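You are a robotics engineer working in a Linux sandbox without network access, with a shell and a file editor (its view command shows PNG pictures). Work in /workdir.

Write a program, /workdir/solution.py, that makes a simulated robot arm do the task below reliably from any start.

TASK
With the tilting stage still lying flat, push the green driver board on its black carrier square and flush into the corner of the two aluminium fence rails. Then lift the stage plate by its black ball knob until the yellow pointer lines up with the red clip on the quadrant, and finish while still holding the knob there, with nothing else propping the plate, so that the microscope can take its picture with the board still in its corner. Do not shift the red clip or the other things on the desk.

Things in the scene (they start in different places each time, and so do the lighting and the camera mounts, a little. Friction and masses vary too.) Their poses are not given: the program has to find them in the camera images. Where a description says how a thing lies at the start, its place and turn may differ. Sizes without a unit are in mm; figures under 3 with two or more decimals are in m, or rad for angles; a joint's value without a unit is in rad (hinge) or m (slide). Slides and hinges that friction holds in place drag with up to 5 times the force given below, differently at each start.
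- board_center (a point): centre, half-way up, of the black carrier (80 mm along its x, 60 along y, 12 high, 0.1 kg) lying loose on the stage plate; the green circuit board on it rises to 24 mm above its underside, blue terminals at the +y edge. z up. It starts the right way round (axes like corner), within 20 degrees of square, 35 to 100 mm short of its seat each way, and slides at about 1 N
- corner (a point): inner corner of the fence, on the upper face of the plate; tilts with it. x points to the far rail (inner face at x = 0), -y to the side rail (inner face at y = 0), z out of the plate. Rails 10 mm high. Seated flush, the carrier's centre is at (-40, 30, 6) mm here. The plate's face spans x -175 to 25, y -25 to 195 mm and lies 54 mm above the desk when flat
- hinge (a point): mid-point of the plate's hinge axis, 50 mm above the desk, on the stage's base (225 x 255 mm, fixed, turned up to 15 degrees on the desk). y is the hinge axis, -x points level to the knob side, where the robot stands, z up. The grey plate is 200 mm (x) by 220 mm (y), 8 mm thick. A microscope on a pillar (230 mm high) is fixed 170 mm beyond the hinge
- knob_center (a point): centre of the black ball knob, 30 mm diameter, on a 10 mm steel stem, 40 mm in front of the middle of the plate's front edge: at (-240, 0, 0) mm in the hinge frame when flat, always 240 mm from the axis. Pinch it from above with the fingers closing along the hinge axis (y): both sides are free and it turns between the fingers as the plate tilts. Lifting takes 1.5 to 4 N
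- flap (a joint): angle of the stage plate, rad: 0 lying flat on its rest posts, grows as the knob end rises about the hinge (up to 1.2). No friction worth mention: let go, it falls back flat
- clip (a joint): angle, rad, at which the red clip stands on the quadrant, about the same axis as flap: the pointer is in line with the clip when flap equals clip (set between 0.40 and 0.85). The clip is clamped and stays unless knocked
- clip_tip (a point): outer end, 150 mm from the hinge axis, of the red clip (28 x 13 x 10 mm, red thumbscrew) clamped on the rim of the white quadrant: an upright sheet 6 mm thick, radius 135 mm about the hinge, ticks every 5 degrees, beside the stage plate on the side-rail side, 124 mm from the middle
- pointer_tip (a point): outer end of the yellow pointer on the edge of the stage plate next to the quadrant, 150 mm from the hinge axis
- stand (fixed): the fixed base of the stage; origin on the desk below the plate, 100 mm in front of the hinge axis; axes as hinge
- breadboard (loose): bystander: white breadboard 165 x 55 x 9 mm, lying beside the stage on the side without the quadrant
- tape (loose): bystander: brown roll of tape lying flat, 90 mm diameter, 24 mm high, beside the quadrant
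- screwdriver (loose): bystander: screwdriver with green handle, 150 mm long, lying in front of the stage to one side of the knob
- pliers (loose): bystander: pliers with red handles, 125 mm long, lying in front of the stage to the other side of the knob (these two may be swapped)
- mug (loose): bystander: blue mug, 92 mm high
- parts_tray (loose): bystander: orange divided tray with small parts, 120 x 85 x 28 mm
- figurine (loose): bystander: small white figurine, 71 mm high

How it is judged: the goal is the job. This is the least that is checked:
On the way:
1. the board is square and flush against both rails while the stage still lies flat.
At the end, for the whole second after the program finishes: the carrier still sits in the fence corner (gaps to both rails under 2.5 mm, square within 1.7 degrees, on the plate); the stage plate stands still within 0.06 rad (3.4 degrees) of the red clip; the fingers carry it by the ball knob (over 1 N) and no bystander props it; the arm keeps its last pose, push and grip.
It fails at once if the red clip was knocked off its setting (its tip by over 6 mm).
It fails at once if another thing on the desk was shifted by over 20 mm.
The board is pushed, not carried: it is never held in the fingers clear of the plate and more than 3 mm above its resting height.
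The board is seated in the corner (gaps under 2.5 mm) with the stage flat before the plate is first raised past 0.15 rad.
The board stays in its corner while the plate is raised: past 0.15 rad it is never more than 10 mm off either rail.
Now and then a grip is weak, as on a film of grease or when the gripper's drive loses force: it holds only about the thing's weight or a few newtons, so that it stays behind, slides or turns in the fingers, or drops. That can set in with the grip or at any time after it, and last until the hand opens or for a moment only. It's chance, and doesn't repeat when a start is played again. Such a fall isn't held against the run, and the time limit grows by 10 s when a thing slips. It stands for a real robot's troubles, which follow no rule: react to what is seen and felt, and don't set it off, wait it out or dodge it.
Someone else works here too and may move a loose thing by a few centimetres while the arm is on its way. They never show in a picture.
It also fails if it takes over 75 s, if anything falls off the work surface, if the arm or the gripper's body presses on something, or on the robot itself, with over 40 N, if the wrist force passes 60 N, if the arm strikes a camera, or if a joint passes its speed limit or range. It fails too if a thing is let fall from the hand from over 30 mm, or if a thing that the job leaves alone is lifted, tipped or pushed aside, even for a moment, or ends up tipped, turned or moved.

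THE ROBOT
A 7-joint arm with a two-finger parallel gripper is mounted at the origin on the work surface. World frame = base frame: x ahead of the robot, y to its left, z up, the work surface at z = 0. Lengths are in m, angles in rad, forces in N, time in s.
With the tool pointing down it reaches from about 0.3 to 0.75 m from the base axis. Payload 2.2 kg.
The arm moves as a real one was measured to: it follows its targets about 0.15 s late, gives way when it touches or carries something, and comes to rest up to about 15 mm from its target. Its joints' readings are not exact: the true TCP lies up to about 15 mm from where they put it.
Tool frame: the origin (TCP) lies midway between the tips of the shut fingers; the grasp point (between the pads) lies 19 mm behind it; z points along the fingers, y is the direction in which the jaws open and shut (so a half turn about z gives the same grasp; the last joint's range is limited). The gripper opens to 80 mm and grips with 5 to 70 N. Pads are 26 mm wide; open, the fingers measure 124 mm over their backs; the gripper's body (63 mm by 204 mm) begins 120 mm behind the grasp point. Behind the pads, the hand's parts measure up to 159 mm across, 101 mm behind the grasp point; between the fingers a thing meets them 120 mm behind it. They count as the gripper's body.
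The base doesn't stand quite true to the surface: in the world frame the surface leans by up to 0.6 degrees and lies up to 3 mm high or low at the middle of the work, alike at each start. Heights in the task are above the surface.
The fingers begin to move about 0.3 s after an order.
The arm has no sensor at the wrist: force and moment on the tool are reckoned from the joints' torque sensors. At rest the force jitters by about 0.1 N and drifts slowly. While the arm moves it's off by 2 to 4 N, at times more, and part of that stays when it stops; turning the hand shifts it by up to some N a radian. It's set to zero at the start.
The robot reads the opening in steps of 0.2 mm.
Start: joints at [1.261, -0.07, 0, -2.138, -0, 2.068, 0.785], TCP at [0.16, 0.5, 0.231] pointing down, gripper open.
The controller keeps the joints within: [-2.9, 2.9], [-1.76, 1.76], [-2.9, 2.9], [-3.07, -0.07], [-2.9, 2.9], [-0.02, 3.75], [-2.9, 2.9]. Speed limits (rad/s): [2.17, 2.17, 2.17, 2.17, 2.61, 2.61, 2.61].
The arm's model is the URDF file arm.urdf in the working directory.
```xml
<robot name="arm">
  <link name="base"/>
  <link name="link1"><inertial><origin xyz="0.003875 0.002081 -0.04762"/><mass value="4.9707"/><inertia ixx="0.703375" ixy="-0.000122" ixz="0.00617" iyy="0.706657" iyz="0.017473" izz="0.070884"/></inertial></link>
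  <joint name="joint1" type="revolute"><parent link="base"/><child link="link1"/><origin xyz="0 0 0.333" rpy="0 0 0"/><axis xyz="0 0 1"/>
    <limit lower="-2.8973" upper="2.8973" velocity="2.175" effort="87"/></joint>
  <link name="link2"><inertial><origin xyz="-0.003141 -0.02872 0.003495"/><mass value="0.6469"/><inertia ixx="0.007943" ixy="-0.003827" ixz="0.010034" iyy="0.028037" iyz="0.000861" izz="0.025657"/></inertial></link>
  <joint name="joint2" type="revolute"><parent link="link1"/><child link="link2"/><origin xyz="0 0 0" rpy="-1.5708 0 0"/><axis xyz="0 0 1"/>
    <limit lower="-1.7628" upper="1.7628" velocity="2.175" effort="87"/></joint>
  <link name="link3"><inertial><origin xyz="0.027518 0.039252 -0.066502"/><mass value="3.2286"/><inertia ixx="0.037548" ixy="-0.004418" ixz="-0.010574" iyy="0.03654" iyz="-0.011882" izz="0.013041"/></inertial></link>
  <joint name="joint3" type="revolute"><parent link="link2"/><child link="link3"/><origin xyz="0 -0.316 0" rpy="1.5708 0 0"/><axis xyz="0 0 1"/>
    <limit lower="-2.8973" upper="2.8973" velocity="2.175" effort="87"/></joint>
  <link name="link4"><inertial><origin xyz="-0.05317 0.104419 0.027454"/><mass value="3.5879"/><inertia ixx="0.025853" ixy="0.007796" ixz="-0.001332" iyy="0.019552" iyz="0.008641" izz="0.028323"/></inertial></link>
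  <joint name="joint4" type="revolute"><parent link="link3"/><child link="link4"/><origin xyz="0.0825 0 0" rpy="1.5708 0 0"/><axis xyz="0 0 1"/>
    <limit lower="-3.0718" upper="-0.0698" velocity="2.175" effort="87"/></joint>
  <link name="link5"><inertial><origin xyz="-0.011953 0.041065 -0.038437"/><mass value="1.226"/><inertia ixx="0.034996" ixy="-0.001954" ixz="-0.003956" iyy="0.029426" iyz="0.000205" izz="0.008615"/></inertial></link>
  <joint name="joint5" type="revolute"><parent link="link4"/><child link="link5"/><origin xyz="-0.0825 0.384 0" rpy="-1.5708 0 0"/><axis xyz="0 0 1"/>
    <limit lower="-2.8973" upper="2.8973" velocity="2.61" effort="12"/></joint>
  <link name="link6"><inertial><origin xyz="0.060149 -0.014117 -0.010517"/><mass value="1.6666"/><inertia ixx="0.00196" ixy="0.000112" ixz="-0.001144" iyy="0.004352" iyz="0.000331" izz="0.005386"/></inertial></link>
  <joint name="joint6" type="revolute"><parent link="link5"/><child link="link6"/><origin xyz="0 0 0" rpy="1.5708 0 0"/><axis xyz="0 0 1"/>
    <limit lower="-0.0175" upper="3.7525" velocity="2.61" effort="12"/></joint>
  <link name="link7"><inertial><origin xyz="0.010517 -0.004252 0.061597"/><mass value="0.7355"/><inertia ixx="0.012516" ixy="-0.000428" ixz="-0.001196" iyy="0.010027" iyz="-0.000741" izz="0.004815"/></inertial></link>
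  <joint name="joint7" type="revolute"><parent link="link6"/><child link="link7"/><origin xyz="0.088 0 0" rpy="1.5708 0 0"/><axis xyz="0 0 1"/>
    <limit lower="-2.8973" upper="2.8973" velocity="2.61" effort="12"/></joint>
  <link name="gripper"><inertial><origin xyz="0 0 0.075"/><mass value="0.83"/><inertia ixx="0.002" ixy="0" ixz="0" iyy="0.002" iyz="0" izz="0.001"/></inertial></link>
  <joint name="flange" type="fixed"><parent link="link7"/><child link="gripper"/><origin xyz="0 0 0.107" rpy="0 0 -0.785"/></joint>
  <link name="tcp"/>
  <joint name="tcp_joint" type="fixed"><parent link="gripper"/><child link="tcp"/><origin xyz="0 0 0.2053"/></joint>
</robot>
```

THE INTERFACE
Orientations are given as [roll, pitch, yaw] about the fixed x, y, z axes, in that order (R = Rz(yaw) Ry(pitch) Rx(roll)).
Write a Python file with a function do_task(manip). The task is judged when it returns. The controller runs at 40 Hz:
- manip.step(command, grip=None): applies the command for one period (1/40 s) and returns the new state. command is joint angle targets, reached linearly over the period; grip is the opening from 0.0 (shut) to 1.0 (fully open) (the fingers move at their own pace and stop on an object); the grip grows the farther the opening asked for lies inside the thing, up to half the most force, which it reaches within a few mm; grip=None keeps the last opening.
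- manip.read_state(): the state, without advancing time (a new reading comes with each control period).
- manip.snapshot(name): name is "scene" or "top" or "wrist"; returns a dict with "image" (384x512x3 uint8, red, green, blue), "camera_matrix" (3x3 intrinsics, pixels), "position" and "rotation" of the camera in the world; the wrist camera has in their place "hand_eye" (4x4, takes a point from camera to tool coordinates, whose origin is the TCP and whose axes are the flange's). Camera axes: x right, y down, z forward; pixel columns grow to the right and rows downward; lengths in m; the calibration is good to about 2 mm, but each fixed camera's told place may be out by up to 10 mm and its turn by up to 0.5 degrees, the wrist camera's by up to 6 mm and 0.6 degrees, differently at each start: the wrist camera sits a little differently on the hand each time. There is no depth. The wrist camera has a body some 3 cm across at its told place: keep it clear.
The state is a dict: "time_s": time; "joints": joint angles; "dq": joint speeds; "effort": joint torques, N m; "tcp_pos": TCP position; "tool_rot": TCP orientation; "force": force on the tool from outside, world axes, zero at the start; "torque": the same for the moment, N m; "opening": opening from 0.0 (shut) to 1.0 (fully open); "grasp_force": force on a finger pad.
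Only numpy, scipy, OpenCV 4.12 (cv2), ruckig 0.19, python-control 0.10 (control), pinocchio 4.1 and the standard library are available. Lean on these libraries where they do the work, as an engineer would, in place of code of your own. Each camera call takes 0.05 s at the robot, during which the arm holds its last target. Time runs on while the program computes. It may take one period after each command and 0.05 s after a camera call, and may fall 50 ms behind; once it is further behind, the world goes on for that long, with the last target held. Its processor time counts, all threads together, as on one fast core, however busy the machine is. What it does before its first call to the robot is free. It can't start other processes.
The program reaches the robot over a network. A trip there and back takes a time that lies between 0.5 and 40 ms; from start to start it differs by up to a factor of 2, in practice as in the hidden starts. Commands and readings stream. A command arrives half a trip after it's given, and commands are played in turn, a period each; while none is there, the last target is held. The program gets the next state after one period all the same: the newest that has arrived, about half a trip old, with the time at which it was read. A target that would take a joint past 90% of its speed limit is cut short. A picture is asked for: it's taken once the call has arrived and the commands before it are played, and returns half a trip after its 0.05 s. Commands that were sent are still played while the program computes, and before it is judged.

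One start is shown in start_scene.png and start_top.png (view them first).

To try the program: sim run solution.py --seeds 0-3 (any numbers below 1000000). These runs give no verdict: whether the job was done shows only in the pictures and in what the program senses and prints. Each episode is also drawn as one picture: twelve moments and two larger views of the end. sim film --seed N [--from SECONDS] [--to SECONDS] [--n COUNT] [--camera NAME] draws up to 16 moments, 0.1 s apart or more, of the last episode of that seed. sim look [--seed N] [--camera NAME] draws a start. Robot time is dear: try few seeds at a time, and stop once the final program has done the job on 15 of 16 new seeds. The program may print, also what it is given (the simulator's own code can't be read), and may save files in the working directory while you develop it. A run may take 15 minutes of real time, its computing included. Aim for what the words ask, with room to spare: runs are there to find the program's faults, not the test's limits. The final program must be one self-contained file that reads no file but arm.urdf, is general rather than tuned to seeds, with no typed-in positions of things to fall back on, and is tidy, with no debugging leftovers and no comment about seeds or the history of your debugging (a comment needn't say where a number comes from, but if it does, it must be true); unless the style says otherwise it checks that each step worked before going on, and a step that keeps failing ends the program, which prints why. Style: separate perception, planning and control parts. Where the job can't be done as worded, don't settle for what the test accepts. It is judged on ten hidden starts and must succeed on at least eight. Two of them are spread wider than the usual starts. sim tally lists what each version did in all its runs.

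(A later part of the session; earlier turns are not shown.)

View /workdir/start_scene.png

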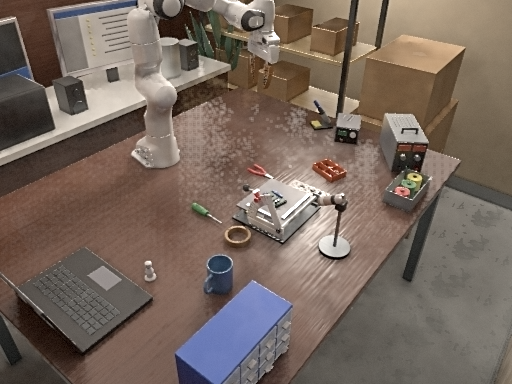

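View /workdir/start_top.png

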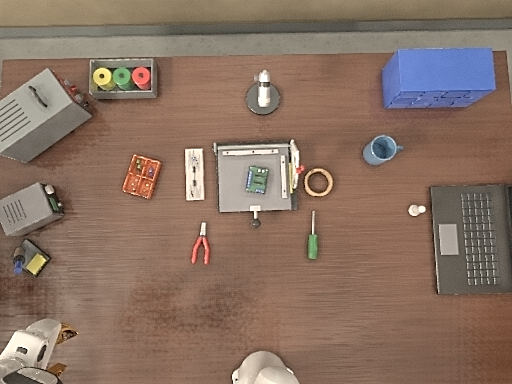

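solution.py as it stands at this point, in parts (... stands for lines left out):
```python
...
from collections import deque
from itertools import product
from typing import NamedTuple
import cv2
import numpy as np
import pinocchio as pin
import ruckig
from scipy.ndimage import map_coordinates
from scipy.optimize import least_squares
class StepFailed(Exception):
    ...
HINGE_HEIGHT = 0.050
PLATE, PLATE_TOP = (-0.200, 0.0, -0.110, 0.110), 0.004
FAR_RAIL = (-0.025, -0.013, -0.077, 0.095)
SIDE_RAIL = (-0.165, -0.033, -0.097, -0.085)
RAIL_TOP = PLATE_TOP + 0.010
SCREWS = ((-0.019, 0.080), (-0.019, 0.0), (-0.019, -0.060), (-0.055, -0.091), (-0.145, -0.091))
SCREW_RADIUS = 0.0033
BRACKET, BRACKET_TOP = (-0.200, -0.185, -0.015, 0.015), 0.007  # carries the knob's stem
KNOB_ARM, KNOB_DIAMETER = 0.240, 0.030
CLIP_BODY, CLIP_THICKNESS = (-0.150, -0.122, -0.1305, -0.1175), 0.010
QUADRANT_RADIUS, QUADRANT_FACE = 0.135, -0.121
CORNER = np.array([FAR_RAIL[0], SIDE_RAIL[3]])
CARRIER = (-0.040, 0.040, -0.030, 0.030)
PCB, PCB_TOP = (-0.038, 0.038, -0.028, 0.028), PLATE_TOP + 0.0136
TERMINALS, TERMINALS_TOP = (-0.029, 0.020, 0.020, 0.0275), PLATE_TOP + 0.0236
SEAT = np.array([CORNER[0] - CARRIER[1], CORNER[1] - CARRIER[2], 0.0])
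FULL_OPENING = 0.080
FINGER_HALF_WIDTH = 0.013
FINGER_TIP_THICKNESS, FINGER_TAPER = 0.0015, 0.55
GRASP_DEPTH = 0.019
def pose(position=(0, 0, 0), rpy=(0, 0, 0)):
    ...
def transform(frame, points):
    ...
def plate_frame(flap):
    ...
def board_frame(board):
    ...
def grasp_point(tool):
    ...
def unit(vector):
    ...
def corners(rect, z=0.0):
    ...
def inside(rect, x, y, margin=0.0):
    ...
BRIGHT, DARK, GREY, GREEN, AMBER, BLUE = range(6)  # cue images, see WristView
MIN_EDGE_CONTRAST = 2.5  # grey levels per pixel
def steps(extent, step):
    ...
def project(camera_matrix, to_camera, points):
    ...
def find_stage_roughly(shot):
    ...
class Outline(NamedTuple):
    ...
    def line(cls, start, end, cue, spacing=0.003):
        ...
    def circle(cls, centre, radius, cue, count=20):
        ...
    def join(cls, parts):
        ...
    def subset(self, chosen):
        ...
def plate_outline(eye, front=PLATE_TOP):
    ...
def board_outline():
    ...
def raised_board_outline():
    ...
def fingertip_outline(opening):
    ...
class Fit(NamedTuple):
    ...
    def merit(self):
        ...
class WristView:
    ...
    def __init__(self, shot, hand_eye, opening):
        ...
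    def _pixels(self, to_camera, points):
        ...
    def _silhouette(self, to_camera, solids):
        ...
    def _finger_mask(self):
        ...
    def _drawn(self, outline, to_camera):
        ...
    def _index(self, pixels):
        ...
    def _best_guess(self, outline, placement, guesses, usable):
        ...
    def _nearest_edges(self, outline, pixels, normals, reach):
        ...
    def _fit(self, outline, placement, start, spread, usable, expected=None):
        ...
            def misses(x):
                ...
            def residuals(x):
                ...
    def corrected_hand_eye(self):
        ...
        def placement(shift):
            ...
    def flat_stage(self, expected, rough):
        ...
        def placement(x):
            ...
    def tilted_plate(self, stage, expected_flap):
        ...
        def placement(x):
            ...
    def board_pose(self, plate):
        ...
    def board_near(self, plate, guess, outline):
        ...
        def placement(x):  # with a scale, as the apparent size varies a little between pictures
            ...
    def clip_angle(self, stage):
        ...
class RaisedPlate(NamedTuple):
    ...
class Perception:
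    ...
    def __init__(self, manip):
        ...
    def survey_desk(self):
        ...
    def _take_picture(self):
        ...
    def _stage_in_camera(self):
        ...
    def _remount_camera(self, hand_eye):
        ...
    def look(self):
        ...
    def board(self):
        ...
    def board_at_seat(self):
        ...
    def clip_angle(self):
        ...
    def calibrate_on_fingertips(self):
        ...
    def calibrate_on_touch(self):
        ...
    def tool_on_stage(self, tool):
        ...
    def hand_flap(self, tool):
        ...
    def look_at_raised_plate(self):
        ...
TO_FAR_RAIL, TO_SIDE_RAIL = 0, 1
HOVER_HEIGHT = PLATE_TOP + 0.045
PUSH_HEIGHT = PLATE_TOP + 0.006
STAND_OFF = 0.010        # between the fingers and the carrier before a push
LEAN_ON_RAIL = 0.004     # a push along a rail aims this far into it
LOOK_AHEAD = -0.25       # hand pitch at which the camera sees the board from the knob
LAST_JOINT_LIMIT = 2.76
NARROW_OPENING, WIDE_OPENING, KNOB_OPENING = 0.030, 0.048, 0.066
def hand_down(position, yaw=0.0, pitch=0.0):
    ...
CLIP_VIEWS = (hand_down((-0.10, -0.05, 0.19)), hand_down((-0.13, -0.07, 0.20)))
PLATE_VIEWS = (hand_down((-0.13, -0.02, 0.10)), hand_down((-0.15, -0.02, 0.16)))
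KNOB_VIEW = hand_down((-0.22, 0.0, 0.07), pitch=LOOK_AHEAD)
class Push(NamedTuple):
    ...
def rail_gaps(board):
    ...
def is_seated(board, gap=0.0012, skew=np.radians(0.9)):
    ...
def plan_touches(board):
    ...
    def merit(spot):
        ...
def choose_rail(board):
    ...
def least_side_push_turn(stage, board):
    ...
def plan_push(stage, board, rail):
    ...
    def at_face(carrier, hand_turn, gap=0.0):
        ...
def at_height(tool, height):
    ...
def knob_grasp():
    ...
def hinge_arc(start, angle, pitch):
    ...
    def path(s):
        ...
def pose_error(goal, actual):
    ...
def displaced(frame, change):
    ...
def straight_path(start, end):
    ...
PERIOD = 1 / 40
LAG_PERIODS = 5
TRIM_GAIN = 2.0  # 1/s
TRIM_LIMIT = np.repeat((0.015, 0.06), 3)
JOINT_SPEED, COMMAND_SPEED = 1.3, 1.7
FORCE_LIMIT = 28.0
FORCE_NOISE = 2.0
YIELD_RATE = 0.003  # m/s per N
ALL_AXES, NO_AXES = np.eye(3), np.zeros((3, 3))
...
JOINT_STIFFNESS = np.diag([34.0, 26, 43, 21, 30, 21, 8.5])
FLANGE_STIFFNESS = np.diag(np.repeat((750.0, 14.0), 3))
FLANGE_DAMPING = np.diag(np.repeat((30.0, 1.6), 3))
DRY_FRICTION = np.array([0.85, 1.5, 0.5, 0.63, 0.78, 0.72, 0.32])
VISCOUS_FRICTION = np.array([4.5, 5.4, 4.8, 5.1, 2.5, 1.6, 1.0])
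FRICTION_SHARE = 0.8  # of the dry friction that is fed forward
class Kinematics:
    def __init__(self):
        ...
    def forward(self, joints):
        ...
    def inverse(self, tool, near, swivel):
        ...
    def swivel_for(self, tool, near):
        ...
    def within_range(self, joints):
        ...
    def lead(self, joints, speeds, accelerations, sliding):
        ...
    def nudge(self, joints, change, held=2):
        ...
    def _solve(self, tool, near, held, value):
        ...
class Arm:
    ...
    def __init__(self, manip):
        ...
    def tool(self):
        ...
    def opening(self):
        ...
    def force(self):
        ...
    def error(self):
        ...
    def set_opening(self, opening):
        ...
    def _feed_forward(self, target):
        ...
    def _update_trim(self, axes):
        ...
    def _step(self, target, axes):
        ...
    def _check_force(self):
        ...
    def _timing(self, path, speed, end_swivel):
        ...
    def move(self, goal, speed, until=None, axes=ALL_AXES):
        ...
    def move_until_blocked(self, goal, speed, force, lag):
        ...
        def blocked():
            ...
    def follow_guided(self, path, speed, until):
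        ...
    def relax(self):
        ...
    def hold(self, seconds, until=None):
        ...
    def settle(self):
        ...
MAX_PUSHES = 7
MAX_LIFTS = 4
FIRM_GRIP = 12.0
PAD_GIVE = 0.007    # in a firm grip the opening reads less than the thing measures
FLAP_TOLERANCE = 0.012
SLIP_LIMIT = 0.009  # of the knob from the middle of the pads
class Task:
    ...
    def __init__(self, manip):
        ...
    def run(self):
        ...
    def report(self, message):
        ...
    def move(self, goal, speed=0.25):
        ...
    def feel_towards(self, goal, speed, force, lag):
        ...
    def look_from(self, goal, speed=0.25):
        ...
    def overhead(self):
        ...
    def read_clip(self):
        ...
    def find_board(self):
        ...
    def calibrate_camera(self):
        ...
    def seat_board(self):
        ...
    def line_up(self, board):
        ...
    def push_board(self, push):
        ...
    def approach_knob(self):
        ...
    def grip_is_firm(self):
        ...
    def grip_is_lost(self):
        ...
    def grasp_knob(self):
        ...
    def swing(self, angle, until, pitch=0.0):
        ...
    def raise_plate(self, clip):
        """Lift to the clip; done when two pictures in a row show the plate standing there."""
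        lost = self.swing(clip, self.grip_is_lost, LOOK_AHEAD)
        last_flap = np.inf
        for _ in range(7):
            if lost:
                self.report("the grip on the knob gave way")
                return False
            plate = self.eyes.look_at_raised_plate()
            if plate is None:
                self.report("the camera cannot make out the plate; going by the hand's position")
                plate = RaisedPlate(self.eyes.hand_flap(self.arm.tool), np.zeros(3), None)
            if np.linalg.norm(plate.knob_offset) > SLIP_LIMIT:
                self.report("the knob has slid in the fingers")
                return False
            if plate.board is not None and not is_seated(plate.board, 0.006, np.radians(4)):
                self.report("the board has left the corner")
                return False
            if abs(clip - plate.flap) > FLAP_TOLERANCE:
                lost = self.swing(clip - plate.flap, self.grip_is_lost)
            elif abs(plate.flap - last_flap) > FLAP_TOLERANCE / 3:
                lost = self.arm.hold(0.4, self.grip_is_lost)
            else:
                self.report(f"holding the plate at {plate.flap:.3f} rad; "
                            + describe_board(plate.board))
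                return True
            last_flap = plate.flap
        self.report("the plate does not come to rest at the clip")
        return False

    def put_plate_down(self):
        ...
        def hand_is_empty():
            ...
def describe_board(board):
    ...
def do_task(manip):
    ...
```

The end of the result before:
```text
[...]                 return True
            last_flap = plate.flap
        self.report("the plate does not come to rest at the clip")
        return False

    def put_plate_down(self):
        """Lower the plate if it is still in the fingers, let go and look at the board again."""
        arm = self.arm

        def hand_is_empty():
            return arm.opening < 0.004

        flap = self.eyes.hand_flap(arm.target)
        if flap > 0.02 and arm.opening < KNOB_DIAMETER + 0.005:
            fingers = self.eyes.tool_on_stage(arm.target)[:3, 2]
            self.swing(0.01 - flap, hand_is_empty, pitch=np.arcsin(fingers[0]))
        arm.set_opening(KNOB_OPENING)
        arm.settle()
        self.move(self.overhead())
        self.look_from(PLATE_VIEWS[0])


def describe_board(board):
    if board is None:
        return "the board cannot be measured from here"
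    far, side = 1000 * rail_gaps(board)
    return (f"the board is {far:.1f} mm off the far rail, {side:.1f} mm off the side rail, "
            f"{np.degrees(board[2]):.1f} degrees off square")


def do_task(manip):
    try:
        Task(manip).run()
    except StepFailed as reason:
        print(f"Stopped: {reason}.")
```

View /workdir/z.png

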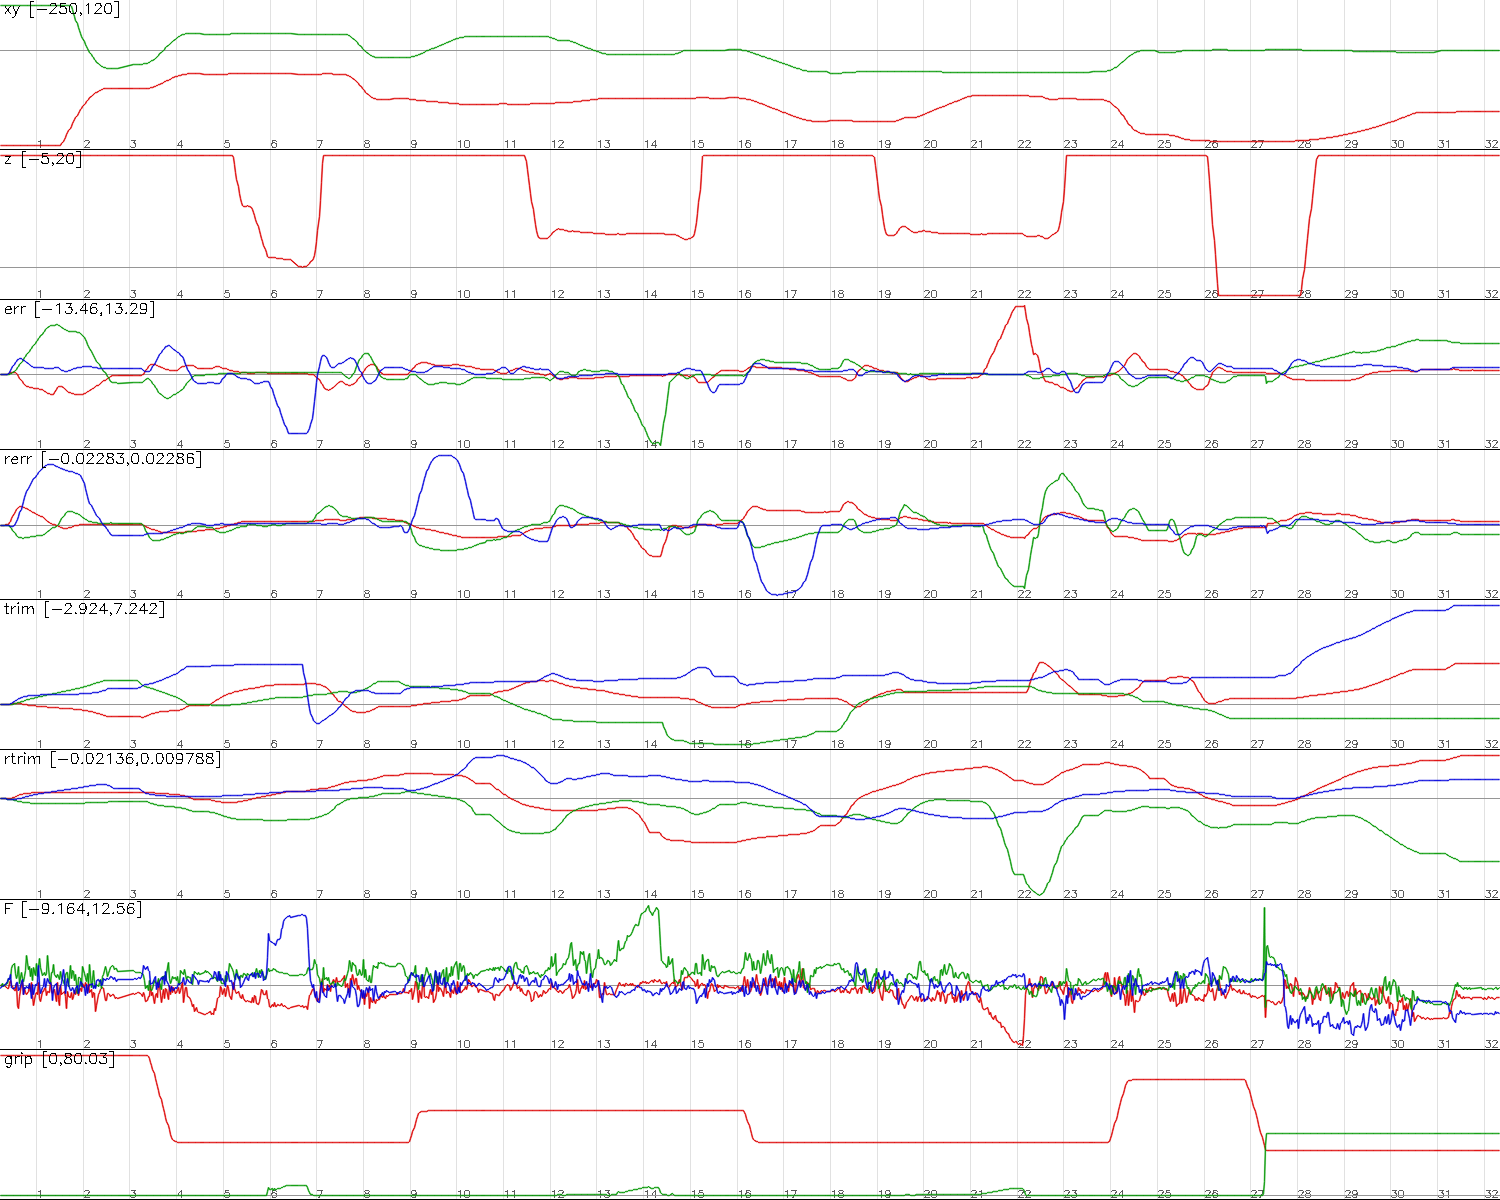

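```bash
cd /workdir; python3 - <<'E'
s=open('solution.py').read()
def rep(a,b,n=1):
    global s
    assert s.count(a)==n,a
    s=s.replace(a,b)
rep('''            if lost:
                self.report("the grip on the knob gave way")
                return False
            plate = self.eyes.look_at_raised_plate()
''','''            plate = None if lost else self.eyes.look_at_raised_plate()
            if lost or self.arm.hold(2 * PERIOD, self.grip_is_lost):
                self.report("the grip on the knob gave way")
                return False
''')
open('solution.py','w').write(s)
E
cat solution.py dev/wrap.py > dev/forced.py; cat >> dev/forced.py <<'E'
LAST_JOINT_LIMIT=2.5
_cr=choose_rail
def choose_rail(b): return 0 if rail_gaps(b)[0]>.02 else _cr(b)
E
sim run dev/forced.py --seeds 28; sed -n '1,/^class Arm/p' solution.py; awk 'length>100' solution.py
```

```text
seed 28: ran (34.66 s, 0.68 s of it while the program computed)
  peaks (forces smoothed over 0.04 s; joint_speed as a share of its limit): {'wrist_N': 9.57, 'joint_speed': 0.5}
  printed:
      2.7 s  the clip stands at 0.849 rad
      8.6 s  the board is 74.0 mm off the far rail, 72.8 mm off the side rail, 17.1 degrees off square
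     15.6 s  the board is 0.1 mm off the far rail, 63.1 mm off the side rail, -0.1 degrees off square
     23.2 s  the board is 0.2 mm off the far rail, 0.1 mm off the side rail, 0.2 degrees off square
     33.2 s  holding the plate at 0.852 rad; the board is -0.0 mm off the far rail, -0.1 mm off the side rail, 0.3 degrees off square
    HE [-2.3655  2.982   0.819 ]
    data/r_710_74.pkl
seed 28 drawn, picture: /workdir/pics/film_13_28.png
1 run
"""Push the driver board into the fence corner, then tilt the stage up to the red clip.

Parts: geometry, perception (pictures to poses), planning (poses to tool paths),
control (tool paths to joint targets) and the task sequence that ties them together.

Poses are 4x4 matrices; units are m, rad, N and s. The stage frame is the hinge frame:
y along the hinge axis, -x towards the knob, z up. The plate frame tilts with the plate
and equals the stage frame when the plate lies flat. A board pose is (x, y, yaw) in it.
"""
from collections import deque
from itertools import product
from typing import NamedTuple

import cv2
import numpy as np
import pinocchio as pin
import ruckig
from scipy.ndimage import map_coordinates
from scipy.optimize import least_squares


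class StepFailed(Exception):
    """A step could not be completed; the message says why."""


# ------------------------------------------------------------------ geometry

# Rectangles are (x_min, x_max, y_min, y_max).
HINGE_HEIGHT = 0.050
PLATE, PLATE_TOP = (-0.200, 0.0, -0.110, 0.110), 0.004
FAR_RAIL = (-0.025, -0.013, -0.077, 0.095)
SIDE_RAIL = (-0.165, -0.033, -0.097, -0.085)
RAIL_TOP = PLATE_TOP + 0.010
SCREWS = ((-0.019, 0.080), (-0.019, 0.0), (-0.019, -0.060), (-0.055, -0.091), (-0.145, -0.091))
SCREW_RADIUS = 0.0033
BRACKET, BRACKET_TOP = (-0.200, -0.185, -0.015, 0.015), 0.007  # carries the knob's stem
KNOB_ARM, KNOB_DIAMETER = 0.240, 0.030
CLIP_BODY, CLIP_THICKNESS = (-0.150, -0.122, -0.1305, -0.1175), 0.010
QUADRANT_RADIUS, QUADRANT_FACE = 0.135, -0.121

CORNER = np.array([FAR_RAIL[0], SIDE_RAIL[3]])
CARRIER = (-0.040, 0.040, -0.030, 0.030)
PCB, PCB_TOP = (-0.038, 0.038, -0.028, 0.028), PLATE_TOP + 0.0136
TERMINALS, TERMINALS_TOP = (-0.029, 0.020, 0.020, 0.0275), PLATE_TOP + 0.0236
SEAT = np.array([CORNER[0] - CARRIER[1], CORNER[1] - CARRIER[2], 0.0])

FULL_OPENING = 0.080
FINGER_HALF_WIDTH = 0.013
FINGER_TIP_THICKNESS, FINGER_TAPER = 0.0015, 0.55
GRASP_DEPTH = 0.019


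def pose(position=(0, 0, 0), rpy=(0, 0, 0)):
    result = np.eye(4)
    result[:3, :3] = pin.rpy.rpyToMatrix(np.array(rpy, float))
    result[:3, 3] = position
    return result


def transform(frame, points):
    return np.asarray(points) @ frame[:3, :3].T + frame[:3, 3]


def plate_frame(flap):
    return pose(rpy=(0, flap, 0))


def board_frame(board):
    return pose((board[0], board[1], 0), (0, 0, board[2]))


def grasp_point(tool):
    return transform(tool, (0, 0, -GRASP_DEPTH))


def unit(vector):
    return vector / max(np.linalg.norm(vector), 1e-9)


def corners(rect, z=0.0):
    """Corners of a rectangle, counter-clockwise seen from above."""
    x0, x1, y0, y1 = rect
    return np.array([(x0, y0, z), (x1, y0, z), (x1, y1, z), (x0, y1, z)])


def inside(rect, x, y, margin=0.0):
    return ((x > rect[0] - margin) & (x < rect[1] + margin)
            & (y > rect[2] - margin) & (y < rect[3] + margin))


# ---------------------------------------------------------------- perception

BRIGHT, DARK, GREY, GREEN, AMBER, BLUE = range(6)  # cue images, see WristView
MIN_EDGE_CONTRAST = 2.5  # grey levels per pixel


def steps(extent, step):
    """Values `step` apart from -extent to extent."""
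    return np.arange(-extent, extent + step / 2, step)


def project(camera_matrix, to_camera, points):
    rays = transform(to_camera, points) @ camera_matrix.T
    return rays[..., :2] / rays[..., 2:]


def find_stage_roughly(shot):
    """World pose of the flat stage, by template matching in the top camera's picture."""
    cell, half = 0.0025, 68
    xs, ys = np.arange(0.20, 0.95, cell), np.arange(-0.55, 0.55, cell)
    grid = np.stack(np.meshgrid(xs, ys, [HINGE_HEIGHT + PLATE_TOP], indexing="ij"), -1)[:, :, 0]
    to_camera = np.linalg.inv(pose(shot["position"], shot["rotation"]))
    pixels = project(np.array(shot["camera_matrix"]), to_camera, grid).astype(np.float32)
    plan = cv2.remap(shot["image"], pixels, None, cv2.INTER_LINEAR).astype(np.float32)
    greyness = -np.clip(np.ptp(plan, axis=2) / (plan.max(2) + 10), 0.1, 0.35)
    brightness = plan.mean(2)

    u, v = np.meshgrid(steps(half * cell, cell), steps(half * cell, cell), indexing="ij")
    middle = PLATE[0] / 2
    matches = []
    for yaw in np.radians(np.arange(-30, 31, 2)):
        x, y = np.cos(yaw) * u + np.sin(yaw) * v + middle, np.cos(yaw) * v - np.sin(yaw) * u
        plate = inside(PLATE, x, y, 0.004).astype(np.float32)
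        metal = sum(inside(r, x, y) for r in (FAR_RAIL, SIDE_RAIL, BRACKET)).astype(np.float32)
        metal -= cv2.blur(metal, (11, 11))
        score = (cv2.matchTemplate(greyness, plate, cv2.TM_CCOEFF_NORMED)
                 + 2 * cv2.matchTemplate(brightness, metal, cv2.TM_CCOEFF_NORMED))
        i, j = np.unravel_index(score.argmax(), score.shape)
        matches.append((score[i, j], xs[i + half], ys[j + half], yaw))
    score, x, y, yaw = max(matches)
    if score < 0.8:
        return None
    return pose((x, y, HINGE_HEIGHT), (0, 0, yaw)) @ pose((-middle, 0, 0))


class Outline(NamedTuple):
    """Points on a thing's edges. Looking along `tangents`, the cue is stronger on the left."""
    points: np.ndarray
    tangents: np.ndarray
    cues: np.ndarray

    @classmethod
    def line(cls, start, end, cue, spacing=0.003):
        start, end = np.array(start), np.array(end)
        length = np.linalg.norm(end - start)
        points = np.linspace(start, end, int(length / spacing) + 2)[1:-1]
        return cls(points, np.tile((end - start) / length, (len(points), 1)),
                   np.full(len(points), cue))

    @classmethod
    def circle(cls, centre, radius, cue, count=20):
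        a = np.linspace(0, 2 * np.pi, count, endpoint=False)
        return cls(centre + radius * np.c_[np.cos(a), np.sin(a), 0 * a],
                   np.c_[-np.sin(a), np.cos(a), 0 * a], np.full(count, cue))

    @classmethod
    def join(cls, parts):
        return cls(*(np.concatenate(field) for field in zip(*parts)))

    def subset(self, chosen):
        return Outline(*(field[chosen] for field in self))


def plate_outline(eye, front=PLATE_TOP):
    """Edges of the plate and its fittings that are silhouettes when seen from `eye`.

    `front` is the height at which the front edge is taken.
    """
    x0, _, y0, y1 = PLATE
    parts = [Outline.line((-0.02, y1, PLATE_TOP), (x0, y1, PLATE_TOP), GREY),
             Outline.line((x0, y1, front), (x0, y0, front), GREY),
             Outline.line((x0, y0, PLATE_TOP), (-0.02, y0, PLATE_TOP), GREY)]
    for rect, top in ((FAR_RAIL, RAIL_TOP), (SIDE_RAIL, RAIL_TOP), (BRACKET, BRACKET_TOP)):
        loop = corners(rect, top)
        for a, b in zip(loop, np.roll(loop, -1, 0)):
            outward = np.cross(b - a, (0, 0, 1)) / np.linalg.norm(b - a)
            if outward @ (eye - a) < 0.04 * eye[2]:
                parts.append(Outline.line(a, b, BRIGHT))
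    parts += [Outline.circle((*xy, RAIL_TOP + 0.0005), SCREW_RADIUS, DARK) for xy in SCREWS]
    return Outline.join(parts)


def board_outline():
    """The stretches of the green board's rim that its terminals and pin header leave free."""
    x0, x1, y0, y1 = PCB
    stretches = [((0.022, y0), (x1, y0)), ((x1, y0), (x1, y1)), ((x1, y1), (0.023, y1)),
                 ((x0, 0.020), (x0, 0.001)), ((x0, y0), (-0.016, y0))]
    return Outline.join([Outline.line((*a, PCB_TOP), (*b, PCB_TOP), GREEN, 0.001)
                         for a, b in stretches])


def raised_board_outline():
    """Edges that stay clear at a grazing view: the carrier's rear foot and the terminals' top."""
    rear_right, _, _, rear_left = corners(CARRIER, PLATE_TOP)
    return Outline.join([Outline.line(rear_left, rear_right, DARK, 0.002),
                         Outline.line(*corners(TERMINALS, TERMINALS_TOP)[:2], BLUE, 0.002)])


def fingertip_outline(opening):
    """In the tool frame: both fingers' sloping backs, and the tip of the pad facing the camera."""
    x, y, rise = FINGER_HALF_WIDTH, opening / 2, 0.025
    back = y + FINGER_TIP_THICKNESS
    parts = [Outline.line((x, y, 0), (-x, y, 0), AMBER, 0.001)]
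    for side in (-1, 1):
        slope = [(x, side * (back + FINGER_TAPER * rise), -rise), (x, side * back, 0)]
        parts.append(Outline.line(*slope[::side], AMBER, 0.001))
    return Outline.join(parts)


class Fit(NamedTuple):
    values: np.ndarray
    matched: int   # outline points that lie on an edge in the picture
    share: float   # their share of the outline points in view

    def merit(self):
        return self.matched * self.share


class WristView:
    """One wrist picture, and the measurements that can be made in it."""

    def __init__(self, shot, hand_eye, opening):
        self.camera_matrix = np.array(shot["camera_matrix"])
        self.hand_eye, self.opening = hand_eye, opening
        r, g, b = cv2.split(cv2.GaussianBlur(shot["image"].astype(np.float32), (0, 0), 0.7))
        light = (r + g + b) / 3
        self.cues = np.stack([light, -light, 1.5 * b - 0.75 * r,
                              2 * np.maximum(g - np.maximum(r, b), 0),
                              r - 1.7 * b, b - g])
        self.red = np.clip(((r - 2 * g + b) / (r + 15) - 0.25) / 0.2, 0, 1) * (r > 1.6 * g)
        self.board = (g > 1.15 * r + 3) & (g > 1.1 * b) | (b > 1.35 * r + 10)
        self.frame = np.pad(np.ones((r.shape[0] - 8, r.shape[1] - 8), bool), 4)
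        self.clear = self.frame & ~self._finger_mask()

    def _pixels(self, to_camera, points):
        return project(self.camera_matrix, to_camera, points)

    def _silhouette(self, to_camera, solids):
        """Mask of convex solids, each given by its corner points."""
        mask = np.zeros(self.frame.shape, np.uint8)
        for points in solids:
            hull = cv2.convexHull(np.round(16 * self._pixels(to_camera, points)).astype(np.int32))
            cv2.fillConvexPoly(mask, hull, 1, shift=4)
        return mask

    def _finger_mask(self):
        width = FINGER_HALF_WIDTH + 0.003
        profile = ((-0.003, 0.002), (0.006, 0.002), (-0.003, -0.11), (0.055, -0.11))
        fingers = [[(x, side * (self.opening / 2 + y), z)
                    for x, (y, z) in product((-width, width), profile)] for side in (-1, 1)]
        return self._silhouette(np.linalg.inv(self.hand_eye), fingers) > 0

    def _drawn(self, outline, to_camera):
        """Pixels of an outline and its outward normals in the picture."""
        pixels = self._pixels(to_camera, outline.points)
        along = self._pixels(to_camera, outline.points + 1e-4 * outline.tangents) - pixels
        along /= np.linalg.norm(along, axis=1, keepdims=True)
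        return pixels, np.c_[-along[:, 1], along[:, 0]]

    def _index(self, pixels):
        height, width = self.frame.shape
        whole = np.rint(pixels).astype(int)
        return whole[..., 1].clip(0, height - 1), whole[..., 0].clip(0, width - 1)

    def _best_guess(self, outline, placement, guesses, usable):
        """The guess that lays the outline on the most edges."""
        blurred = [cv2.GaussianBlur(cue, (0, 0), 1.5) for cue in self.cues]
        dv, du = np.gradient(blurred, axis=(1, 2))
        weight = usable / (np.hypot(du, dv) + MIN_EDGE_CONTRAST)
        du, dv = du * weight, dv * weight
        expected, normals = self._drawn(outline, placement(np.mean(guesses, 0)))
        chosen = np.flatnonzero(usable[self._index(expected)])[::2]
        sparse, normals = outline.subset(chosen), normals[chosen]
        pixels = np.array([self._pixels(placement(g), sparse.points) for g in guesses])
        at = (sparse.cues, *self._index(pixels))
        return np.array(guesses[(du[at] * normals[:, 0] + dv[at] * normals[:, 1]).sum(1).argmin()])

    def _nearest_edges(self, outline, pixels, normals, reach):
        """Along each normal: distance to the steepest fall of the cue, and whether it is one."""
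        offsets = steps(reach + 0.5, 0.5)
        u, v = np.moveaxis(pixels[:, None] + offsets[:, None] * normals[:, None], -1, 0)
        layer = np.broadcast_to(outline.cues[:, None], u.shape)
        profile = map_coordinates(self.cues, [layer, v, u], order=1, mode="nearest")
        fall = profile[:, :-2] - profile[:, 2:]
        peak = fall[:, 1:-1].argmax(1) + 1
        before, top, after = (fall[np.arange(len(peak)), peak + k] for k in (-1, 0, 1))
        fraction = 0.5 * (after - before) / np.maximum(2 * top - before - after, 1e-6)
        found = (top > MIN_EDGE_CONTRAST) & (top >= np.maximum(before, after))
        return offsets[peak + 1] + 0.5 * fraction, found

    def _fit(self, outline, placement, start, spread, usable, expected=None):
        """Adjust the values in `placement(values)` until the outline lies on the picture's edges.

        `spread` is how far each value may plausibly be from `expected` (default: `start`).
        """
        values = np.array(start, float)
        expected = values if expected is None else expected
        for reach in (6, 3, 2):
            pixels, normals = self._drawn(outline, placement(values))
            distance, found = self._nearest_edges(outline, pixels, normals, reach)
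            in_view = usable[self._index(pixels)]
            use = found & in_view
            goal = (pixels * normals).sum(1) + distance

            def misses(x):
                drawn = self._pixels(placement(x), outline.points[use])
                return (drawn * normals[use]).sum(1) - goal[use]

            def residuals(x):
                miss, scale = misses(x), reach / 4
                robust = np.sign(miss) * scale * np.sqrt(np.log1p((miss / scale) ** 2))
                return np.r_[robust, (x - expected) / spread]

            values = least_squares(residuals, values, x_scale=spread, ftol=1e-4, max_nfev=15).x
        matched = int((np.abs(misses(values)) < 1.0).sum())
        return Fit(values, matched, matched / max(in_view.sum(), 1))

    def corrected_hand_eye(self):
        """The camera's mount, shifted sideways so that the fingertips are where they are seen."""
        def placement(shift):
            return np.linalg.inv(self.hand_eye @ pose((*shift, 0)))

        outline = fingertip_outline(self.opening)
        guesses = list(product(steps(0.012, 0.001), repeat=2))
        start = self._best_guess(outline, placement, guesses, self.frame)
< truncated lines 338-394 >
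..._image = self.camera_matrix @ (plate @ pose((0, 0, PCB_TOP)))[:3, [0, 1, 3]]
        blob = max(blobs, key=cv2.contourArea).astype(np.float32)
        centre, size, degrees = cv2.minAreaRect(
            1000 * cv2.perspectiveTransform(blob, np.linalg.inv(to_image)))
        yaw = np.radians((degrees + (90 if size[0] > size[1] else 0)) % 180 - 90)
        return self.board_near(plate, (centre[0] / 1000, centre[1] / 1000, yaw), board_outline())

    def board_near(self, plate, guess, outline):
        """The board's pose if it lies within a few mm of `guess`; part of it in view will do."""
        def placement(x):  # with a scale, as the apparent size varies a little between pictures
            return plate @ board_frame(x) @ np.diag((x[3], x[3], 1, 1))

        spread = np.array([0.003, 0.003, 0.03, 0.01])
        fit = self._fit(outline, placement, (*guess, 1.0), spread, self.clear)
        return fit.values[:3] if fit.matched >= 15 and fit.share > 0.5 else None

    def clip_angle(self, stage):
        """The angle at which a model of the clip best covers the red in the picture."""
        x0, x1, y0, y1 = CLIP_BODY
        shapes = ((x0, -QUADRANT_RADIUS, y0, y1), (x0, x1, QUADRANT_FACE, y1))
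        solids = [np.vstack([corners(shape, side * CLIP_THICKNESS / 2) for side in (-1, 1)])
                  for shape in shapes]
        angles = np.arange(0.25, 1.05, 0.004)
        cover = np.array([cv2.mean(self.red, self._silhouette(stage @ plate_frame(a), solids))[0]
                          for a in angles])
        if cover.max() < 0.5:
            return None
        near = np.abs(angles - angles[cover.argmax()]) < 0.1
        return np.average(angles, weights=near * np.maximum(cover - 0.85 * cover.max(), 0))


class RaisedPlate(NamedTuple):
    flap: float
    knob_offset: np.ndarray  # from the grasp point, in the tool frame
    board: np.ndarray | None


class Perception:
    """Keeps the stage's pose up to date in the frame of the arm's own readings.

    The readings' errors vary with the arm's pose, so the stage is measured anew in every picture.
    """

    def __init__(self, manip):
        self.manip = manip
        self.hand_eye = None
        self.stage = None
        self.stage_is_rough = True
        self.sees_stage = False
        self.view = None
        self.tool = None

    def survey_desk(self):
        for _ in range(3):
            self.stage = find_stage_roughly(self.manip.snapshot("top"))
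            if self.stage is not None:
                return
        raise StepFailed("the top camera does not show the stage")

    def _take_picture(self):
        shot = self.manip.snapshot("wrist")
        state = self.manip.read_state()
        if self.hand_eye is None:
            self.hand_eye = np.array(shot["hand_eye"])
        self.tool = pose(state["tcp_pos"], state["tool_rot"])
        self.view = WristView(shot, self.hand_eye, state["opening"] * FULL_OPENING)

    def _stage_in_camera(self):
        return np.linalg.inv(self.tool @ self.hand_eye) @ self.stage

    def _remount_camera(self, hand_eye):
        self.stage = self.tool @ hand_eye @ self._stage_in_camera()
        self.hand_eye = hand_eye

    def look(self):
        """Measure the flat stage in a new picture; the queries below give None if that fails."""
        for _ in range(2):
            self._take_picture()
            seen = self.view.flat_stage(self._stage_in_camera(), self.stage_is_rough)
            self.sees_stage = seen is not None
            if self.sees_stage:
                self.stage, self.stage_is_rough = self.tool @ self.hand_eye @ seen, False
                break
        return self.sees_stage

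    def board(self):
        return self.view.board_pose(self._stage_in_camera()) if self.sees_stage else None

    def board_at_seat(self):
        if not self.sees_stage:
            return None
        return self.view.board_near(self._stage_in_camera(), SEAT, board_outline())

    def clip_angle(self):
        return self.view.clip_angle(self._stage_in_camera()) if self.sees_stage else None

    def calibrate_on_fingertips(self):
        hand_eye = self.view.corrected_hand_eye()
        if hand_eye is not None:
            self._remount_camera(hand_eye)
        return hand_eye is not None

    def calibrate_on_touch(self):
        """With the fingertips on the plate: correct the camera's distance from them.

        False if they are too high for that, and so stand on something else.
        """
        height = self.tool_on_stage(self.tool)[2, 3] - PLATE_TOP
        if abs(height) > 0.009:
            return False
        sight = self.hand_eye[:3, 3] / self.hand_eye[2, 3]
        self._remount_camera(pose(-height * sight) @ self.hand_eye)
        return True

    def tool_on_stage(self, tool):
        return np.linalg.inv(self.stage) @ tool

    def hand_flap(self, tool):
        """The flap angle at which the knob would be between the pads."""
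        x, _, z = grasp_point(self.tool_on_stage(tool))
        return np.arctan2(z, -x)

    def look_at_raised_plate(self):
        """The plate held by its knob as a new picture shows it, or None."""
        for _ in range(3):
            self._take_picture()
            # The pads centre the knob, so any sideways offset is an error of the arm's readings.
            self.stage = self.stage @ pose((0, grasp_point(self.tool_on_stage(self.tool))[1], 0))
            seen = self.view.tilted_plate(self._stage_in_camera(), self.hand_flap(self.tool))
            if seen is not None:
                flap, plate = seen
                knob = transform(self.hand_eye @ plate, (-KNOB_ARM, 0, 0))
                return RaisedPlate(flap, knob - grasp_point(np.eye(4)),
                                   self.view.board_near(plate, SEAT, raised_board_outline()))
        return None


# ------------------------------------------------------------------ planning

TO_FAR_RAIL, TO_SIDE_RAIL = 0, 1
HOVER_HEIGHT = PLATE_TOP + 0.045
PUSH_HEIGHT = PLATE_TOP + 0.006
STAND_OFF = 0.010        # between the fingers and the carrier before a push
LEAN_ON_RAIL = 0.004     # a push along a rail aims this far into it
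LOOK_AHEAD = -0.25       # hand pitch at which the camera sees the board from the knob
LAST_JOINT_LIMIT = 2.76
NARROW_OPENING, WIDE_OPENING, KNOB_OPENING = 0.030, 0.048, 0.066


def hand_down(position, yaw=0.0, pitch=0.0):
    return pose(position, (np.pi, pitch, yaw))


CLIP_VIEWS = (hand_down((-0.10, -0.05, 0.19)), hand_down((-0.13, -0.07, 0.20)))
PLATE_VIEWS = (hand_down((-0.13, -0.02, 0.10)), hand_down((-0.15, -0.02, 0.16)))
KNOB_VIEW = hand_down((-0.22, 0.0, 0.07), pitch=LOOK_AHEAD)


class Push(NamedTuple):
    """Tool poses in the stage frame for one push with the edges of both fingers."""
    hover: np.ndarray
    start: np.ndarray
    contact: np.ndarray
    end: np.ndarray
    opening: float


def rail_gaps(board):
    """Widest gap between the carrier and the far rail, and the side rail."""
    rear_right, front_right, front_left, _ = transform(board_frame(board), corners(CARRIER))
    return np.array([CORNER[0] - min(front_right[0], front_left[0]),
                     max(front_right[1], rear_right[1]) - CORNER[1]])


def is_seated(board, gap=0.0012, skew=np.radians(0.9)):
    return board is not None and rail_gaps(board).max() < gap and abs(board[2]) < skew


def plan_touches(board):
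    """Tool poses, best first, with the fingertips on bare plate and a rail well in view."""
    footprint = np.array(list(product((-FINGER_HALF_WIDTH, 0, FINGER_HALF_WIDTH),
                                      (-NARROW_OPENING / 2, 0, NARROW_OPENING / 2), (0,))))
    to_board = np.linalg.inv(board_frame(board))

    def merit(spot):
        x, y, _ = np.abs(transform(to_board, footprint + spot)).T
        clearance = np.maximum(x - CARRIER[1], y - CARRIER[3]).min()
        return min(clearance, 0.022), -np.hypot(spot[0] + 0.12, spot[1] + 0.03)

    spots = [*product((-0.12, -0.11), np.linspace(-0.055, -0.025, 4), (PLATE_TOP,)),
             *product((-0.085, -0.072, -0.060), np.linspace(0.025, 0.075, 6), (PLATE_TOP,))]
    return [hand_down(spot) for spot in sorted(spots, key=merit, reverse=True)]


def choose_rail(board):
    """The side rail first, unless the knob's bracket is in the way; then the wider gap."""
    gaps = rail_gaps(board)
    if gaps[TO_SIDE_RAIL] < 0.005:
        return int(gaps.argmax())
    outline = transform(board_frame(board), corners(CARRIER))
    blocked = outline[:, 0].min() < BRACKET[1] + 0.003 and board[1] > BRACKET[3]
    return TO_FAR_RAIL if blocked else TO_SIDE_RAIL


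def least_side_push_turn(stage, board):
    """The most negative turn from square that the last joint allows a push to the side rail."""
    x, y, _ = transform(stage @ board_frame(board), (0, 2 * CARRIER[3], 0))
    last_joint = 0.75 * np.pi + np.arctan2(y, x) - np.arctan2(stage[1, 0], stage[0, 0])
    return min(last_joint - LAST_JOINT_LIMIT, 0.0)


def plan_push(stage, board, rail):
    """Two spread fingers on one face steer the carrier and leave it square to the rail."""
    if rail == TO_FAR_RAIL:
        face, heading, opening = (CARRIER[0], 0, PUSH_HEIGHT), 0.0, NARROW_OPENING
        turn = board[2]
    else:
        face, heading, opening = (0, CARRIER[3], PUSH_HEIGHT), -np.pi / 2, WIDE_OPENING
        turn = max(board[2], least_side_push_turn(stage, board))
    goal = SEAT.copy()
    other = 1 - rail
    if rail_gaps(board)[other] < 0.005:
        goal[other] += LEAN_ON_RAIL * np.sign(CORNER[other] - SEAT[other])
    else:
        goal[other] = board[other]

    def at_face(carrier, hand_turn, gap=0.0):
        behind = FINGER_HALF_WIDTH + gap + opening / 2 * np.tan(hand_turn - carrier[2])
        middle = transform(board_frame(carrier), face)
        return hand_down(middle, heading + hand_turn) @ pose((-behind, 0, 0))

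    start = at_face(board, turn, STAND_OFF)
    return Push(at_height(start, HOVER_HEIGHT), start, at_face(board, turn), at_face(goal, 0.0),
                opening)


def at_height(tool, height):
    return pose((0, 0, height - tool[2, 3])) @ tool


def knob_grasp():
    return hand_down((-KNOB_ARM, 0, -GRASP_DEPTH))


def hinge_arc(start, angle, pitch):
    """Tool path that carries the grasp point about the hinge while the hand pitches."""
    def path(s):
        held = pose(transform(plate_frame(s * angle), grasp_point(start)), (0, s * pitch, 0))
        held[:3, :3] = held[:3, :3] @ start[:3, :3]
        return held @ pose((0, 0, GRASP_DEPTH))

    return path


def pose_error(goal, actual):
    """Shift and rotation vector, in the poses' parent axes, from `actual` to `goal`."""
    return np.r_[goal[:3, 3] - actual[:3, 3], pin.log3(goal[:3, :3] @ actual[:3, :3].T)]


def displaced(frame, change):
    """The inverse of pose_error: `frame` moved by a shift and a rotation vector."""
    result = pose(frame[:3, 3] + change[:3])
    result[:3, :3] = pin.exp3(change[3:]) @ frame[:3, :3]
    return result


def straight_path(start, end):
    change = pose_error(end, start)
    return lambda s: displaced(start, s * change)


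# ------------------------------------------------------------------- control

PERIOD = 1 / 40
LAG_PERIODS = 5
TRIM_GAIN = 2.0  # 1/s
TRIM_LIMIT = np.repeat((0.015, 0.06), 3)
JOINT_SPEED, COMMAND_SPEED = 1.3, 1.7
FORCE_LIMIT = 28.0
FORCE_NOISE = 2.0
YIELD_RATE = 0.003  # m/s per N
ALL_AXES, NO_AXES = np.eye(3), np.zeros((3, 3))

# The arm's servo and joint friction, fitted to recorded free motions.
JOINT_STIFFNESS = np.diag([34.0, 26, 43, 21, 30, 21, 8.5])
FLANGE_STIFFNESS = np.diag(np.repeat((750.0, 14.0), 3))
FLANGE_DAMPING = np.diag(np.repeat((30.0, 1.6), 3))
DRY_FRICTION = np.array([0.85, 1.5, 0.5, 0.63, 0.78, 0.72, 0.32])
VISCOUS_FRICTION = np.array([4.5, 5.4, 4.8, 5.1, 2.5, 1.6, 1.0])
FRICTION_SHARE = 0.8  # of the dry friction that is fed forward


class Kinematics:
    def __init__(self):
        self.model = pin.buildModelFromUrdf("arm.urdf")
        self.model.gravity.setZero()  # the servo carries the arm's weight
        self.data = self.model.createData()
        self.tcp = self.model.getFrameId("tcp")
        self.flange = self.model.getFrameId("gripper")

    def forward(self, joints):
        pin.framesForwardKinematics(self.model, self.data, joints)
        return self.data.oMf[self.tcp].homogeneous

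    def inverse(self, tool, near, swivel):
        """Joints for a tool pose, with the third joint (the elbow's swivel) given."""
        joints = self._solve(tool, near, 2, swivel)
        if np.any(joints != self.within_range(joints)):
            raise StepFailed("a pose that is needed lies beyond a joint's range")
        return joints

    def swivel_for(self, tool, near):
        """The elbow stays upright unless it must swing aside to keep the last joint in range."""
        joints = self._solve(tool, near, 2, 0.0)
        if joints[6] > LAST_JOINT_LIMIT:
            joints = self._solve(tool, joints, 6, LAST_JOINT_LIMIT)
        return joints[2]

    def within_range(self, joints):
        return np.clip(joints, self.model.lowerPositionLimit + 0.04,
                       self.model.upperPositionLimit - 0.04)

    def lead(self, joints, speeds, accelerations, sliding):
        """How far the targets must run ahead of the joints for the servo to drive this motion."""
        jacobian = pin.computeFrameJacobian(self.model, self.data, joints, self.flange, pin.LOCAL)
        torques = (pin.rnea(self.model, self.data, joints, speeds, accelerations)
                   + jacobian.T @ FLANGE_DAMPING @ jacobian @ speeds
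                   + VISCOUS_FRICTION * speeds + FRICTION_SHARE * DRY_FRICTION * sliding)
        return np.linalg.solve(JOINT_STIFFNESS + jacobian.T @ FLANGE_STIFFNESS @ jacobian, torques)

    def nudge(self, joints, change, held=2):
        """The joint motion, with one joint held, that makes a small change of the tool's pose."""
        jacobian = pin.computeFrameJacobian(self.model, self.data, joints, self.tcp,
                                            pin.LOCAL_WORLD_ALIGNED)
        return np.linalg.lstsq(jacobian * (np.arange(7) != held), change)[0]

    def _solve(self, tool, near, held, value):
        joints = np.array(near)
        joints[held] = value
        for _ in range(40):
            error = pose_error(tool, self.forward(joints))
            if np.abs(error).max() < 1e-5:
                return joints
            step = self.nudge(joints, error, held)
            joints += step * min(1, 0.3 / np.abs(step).max())
        raise StepFailed("a pose that is needed is out of reach")


class Arm:
    """Follows tool paths, with feed-forward for the servo's lag and an integral trim for the rest."""
        return self.kinematics.lead(joints, self.speeds, self.accelerations.clip(-4, 4), self.sliding)
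        self.command = self.command + change / max(1, np.abs(change).max() / (COMMAND_SPEED * PERIOD))
            give += YIELD_RATE * PERIOD * unit(across) * max(np.linalg.norm(across) - FORCE_NOISE, 0)
```

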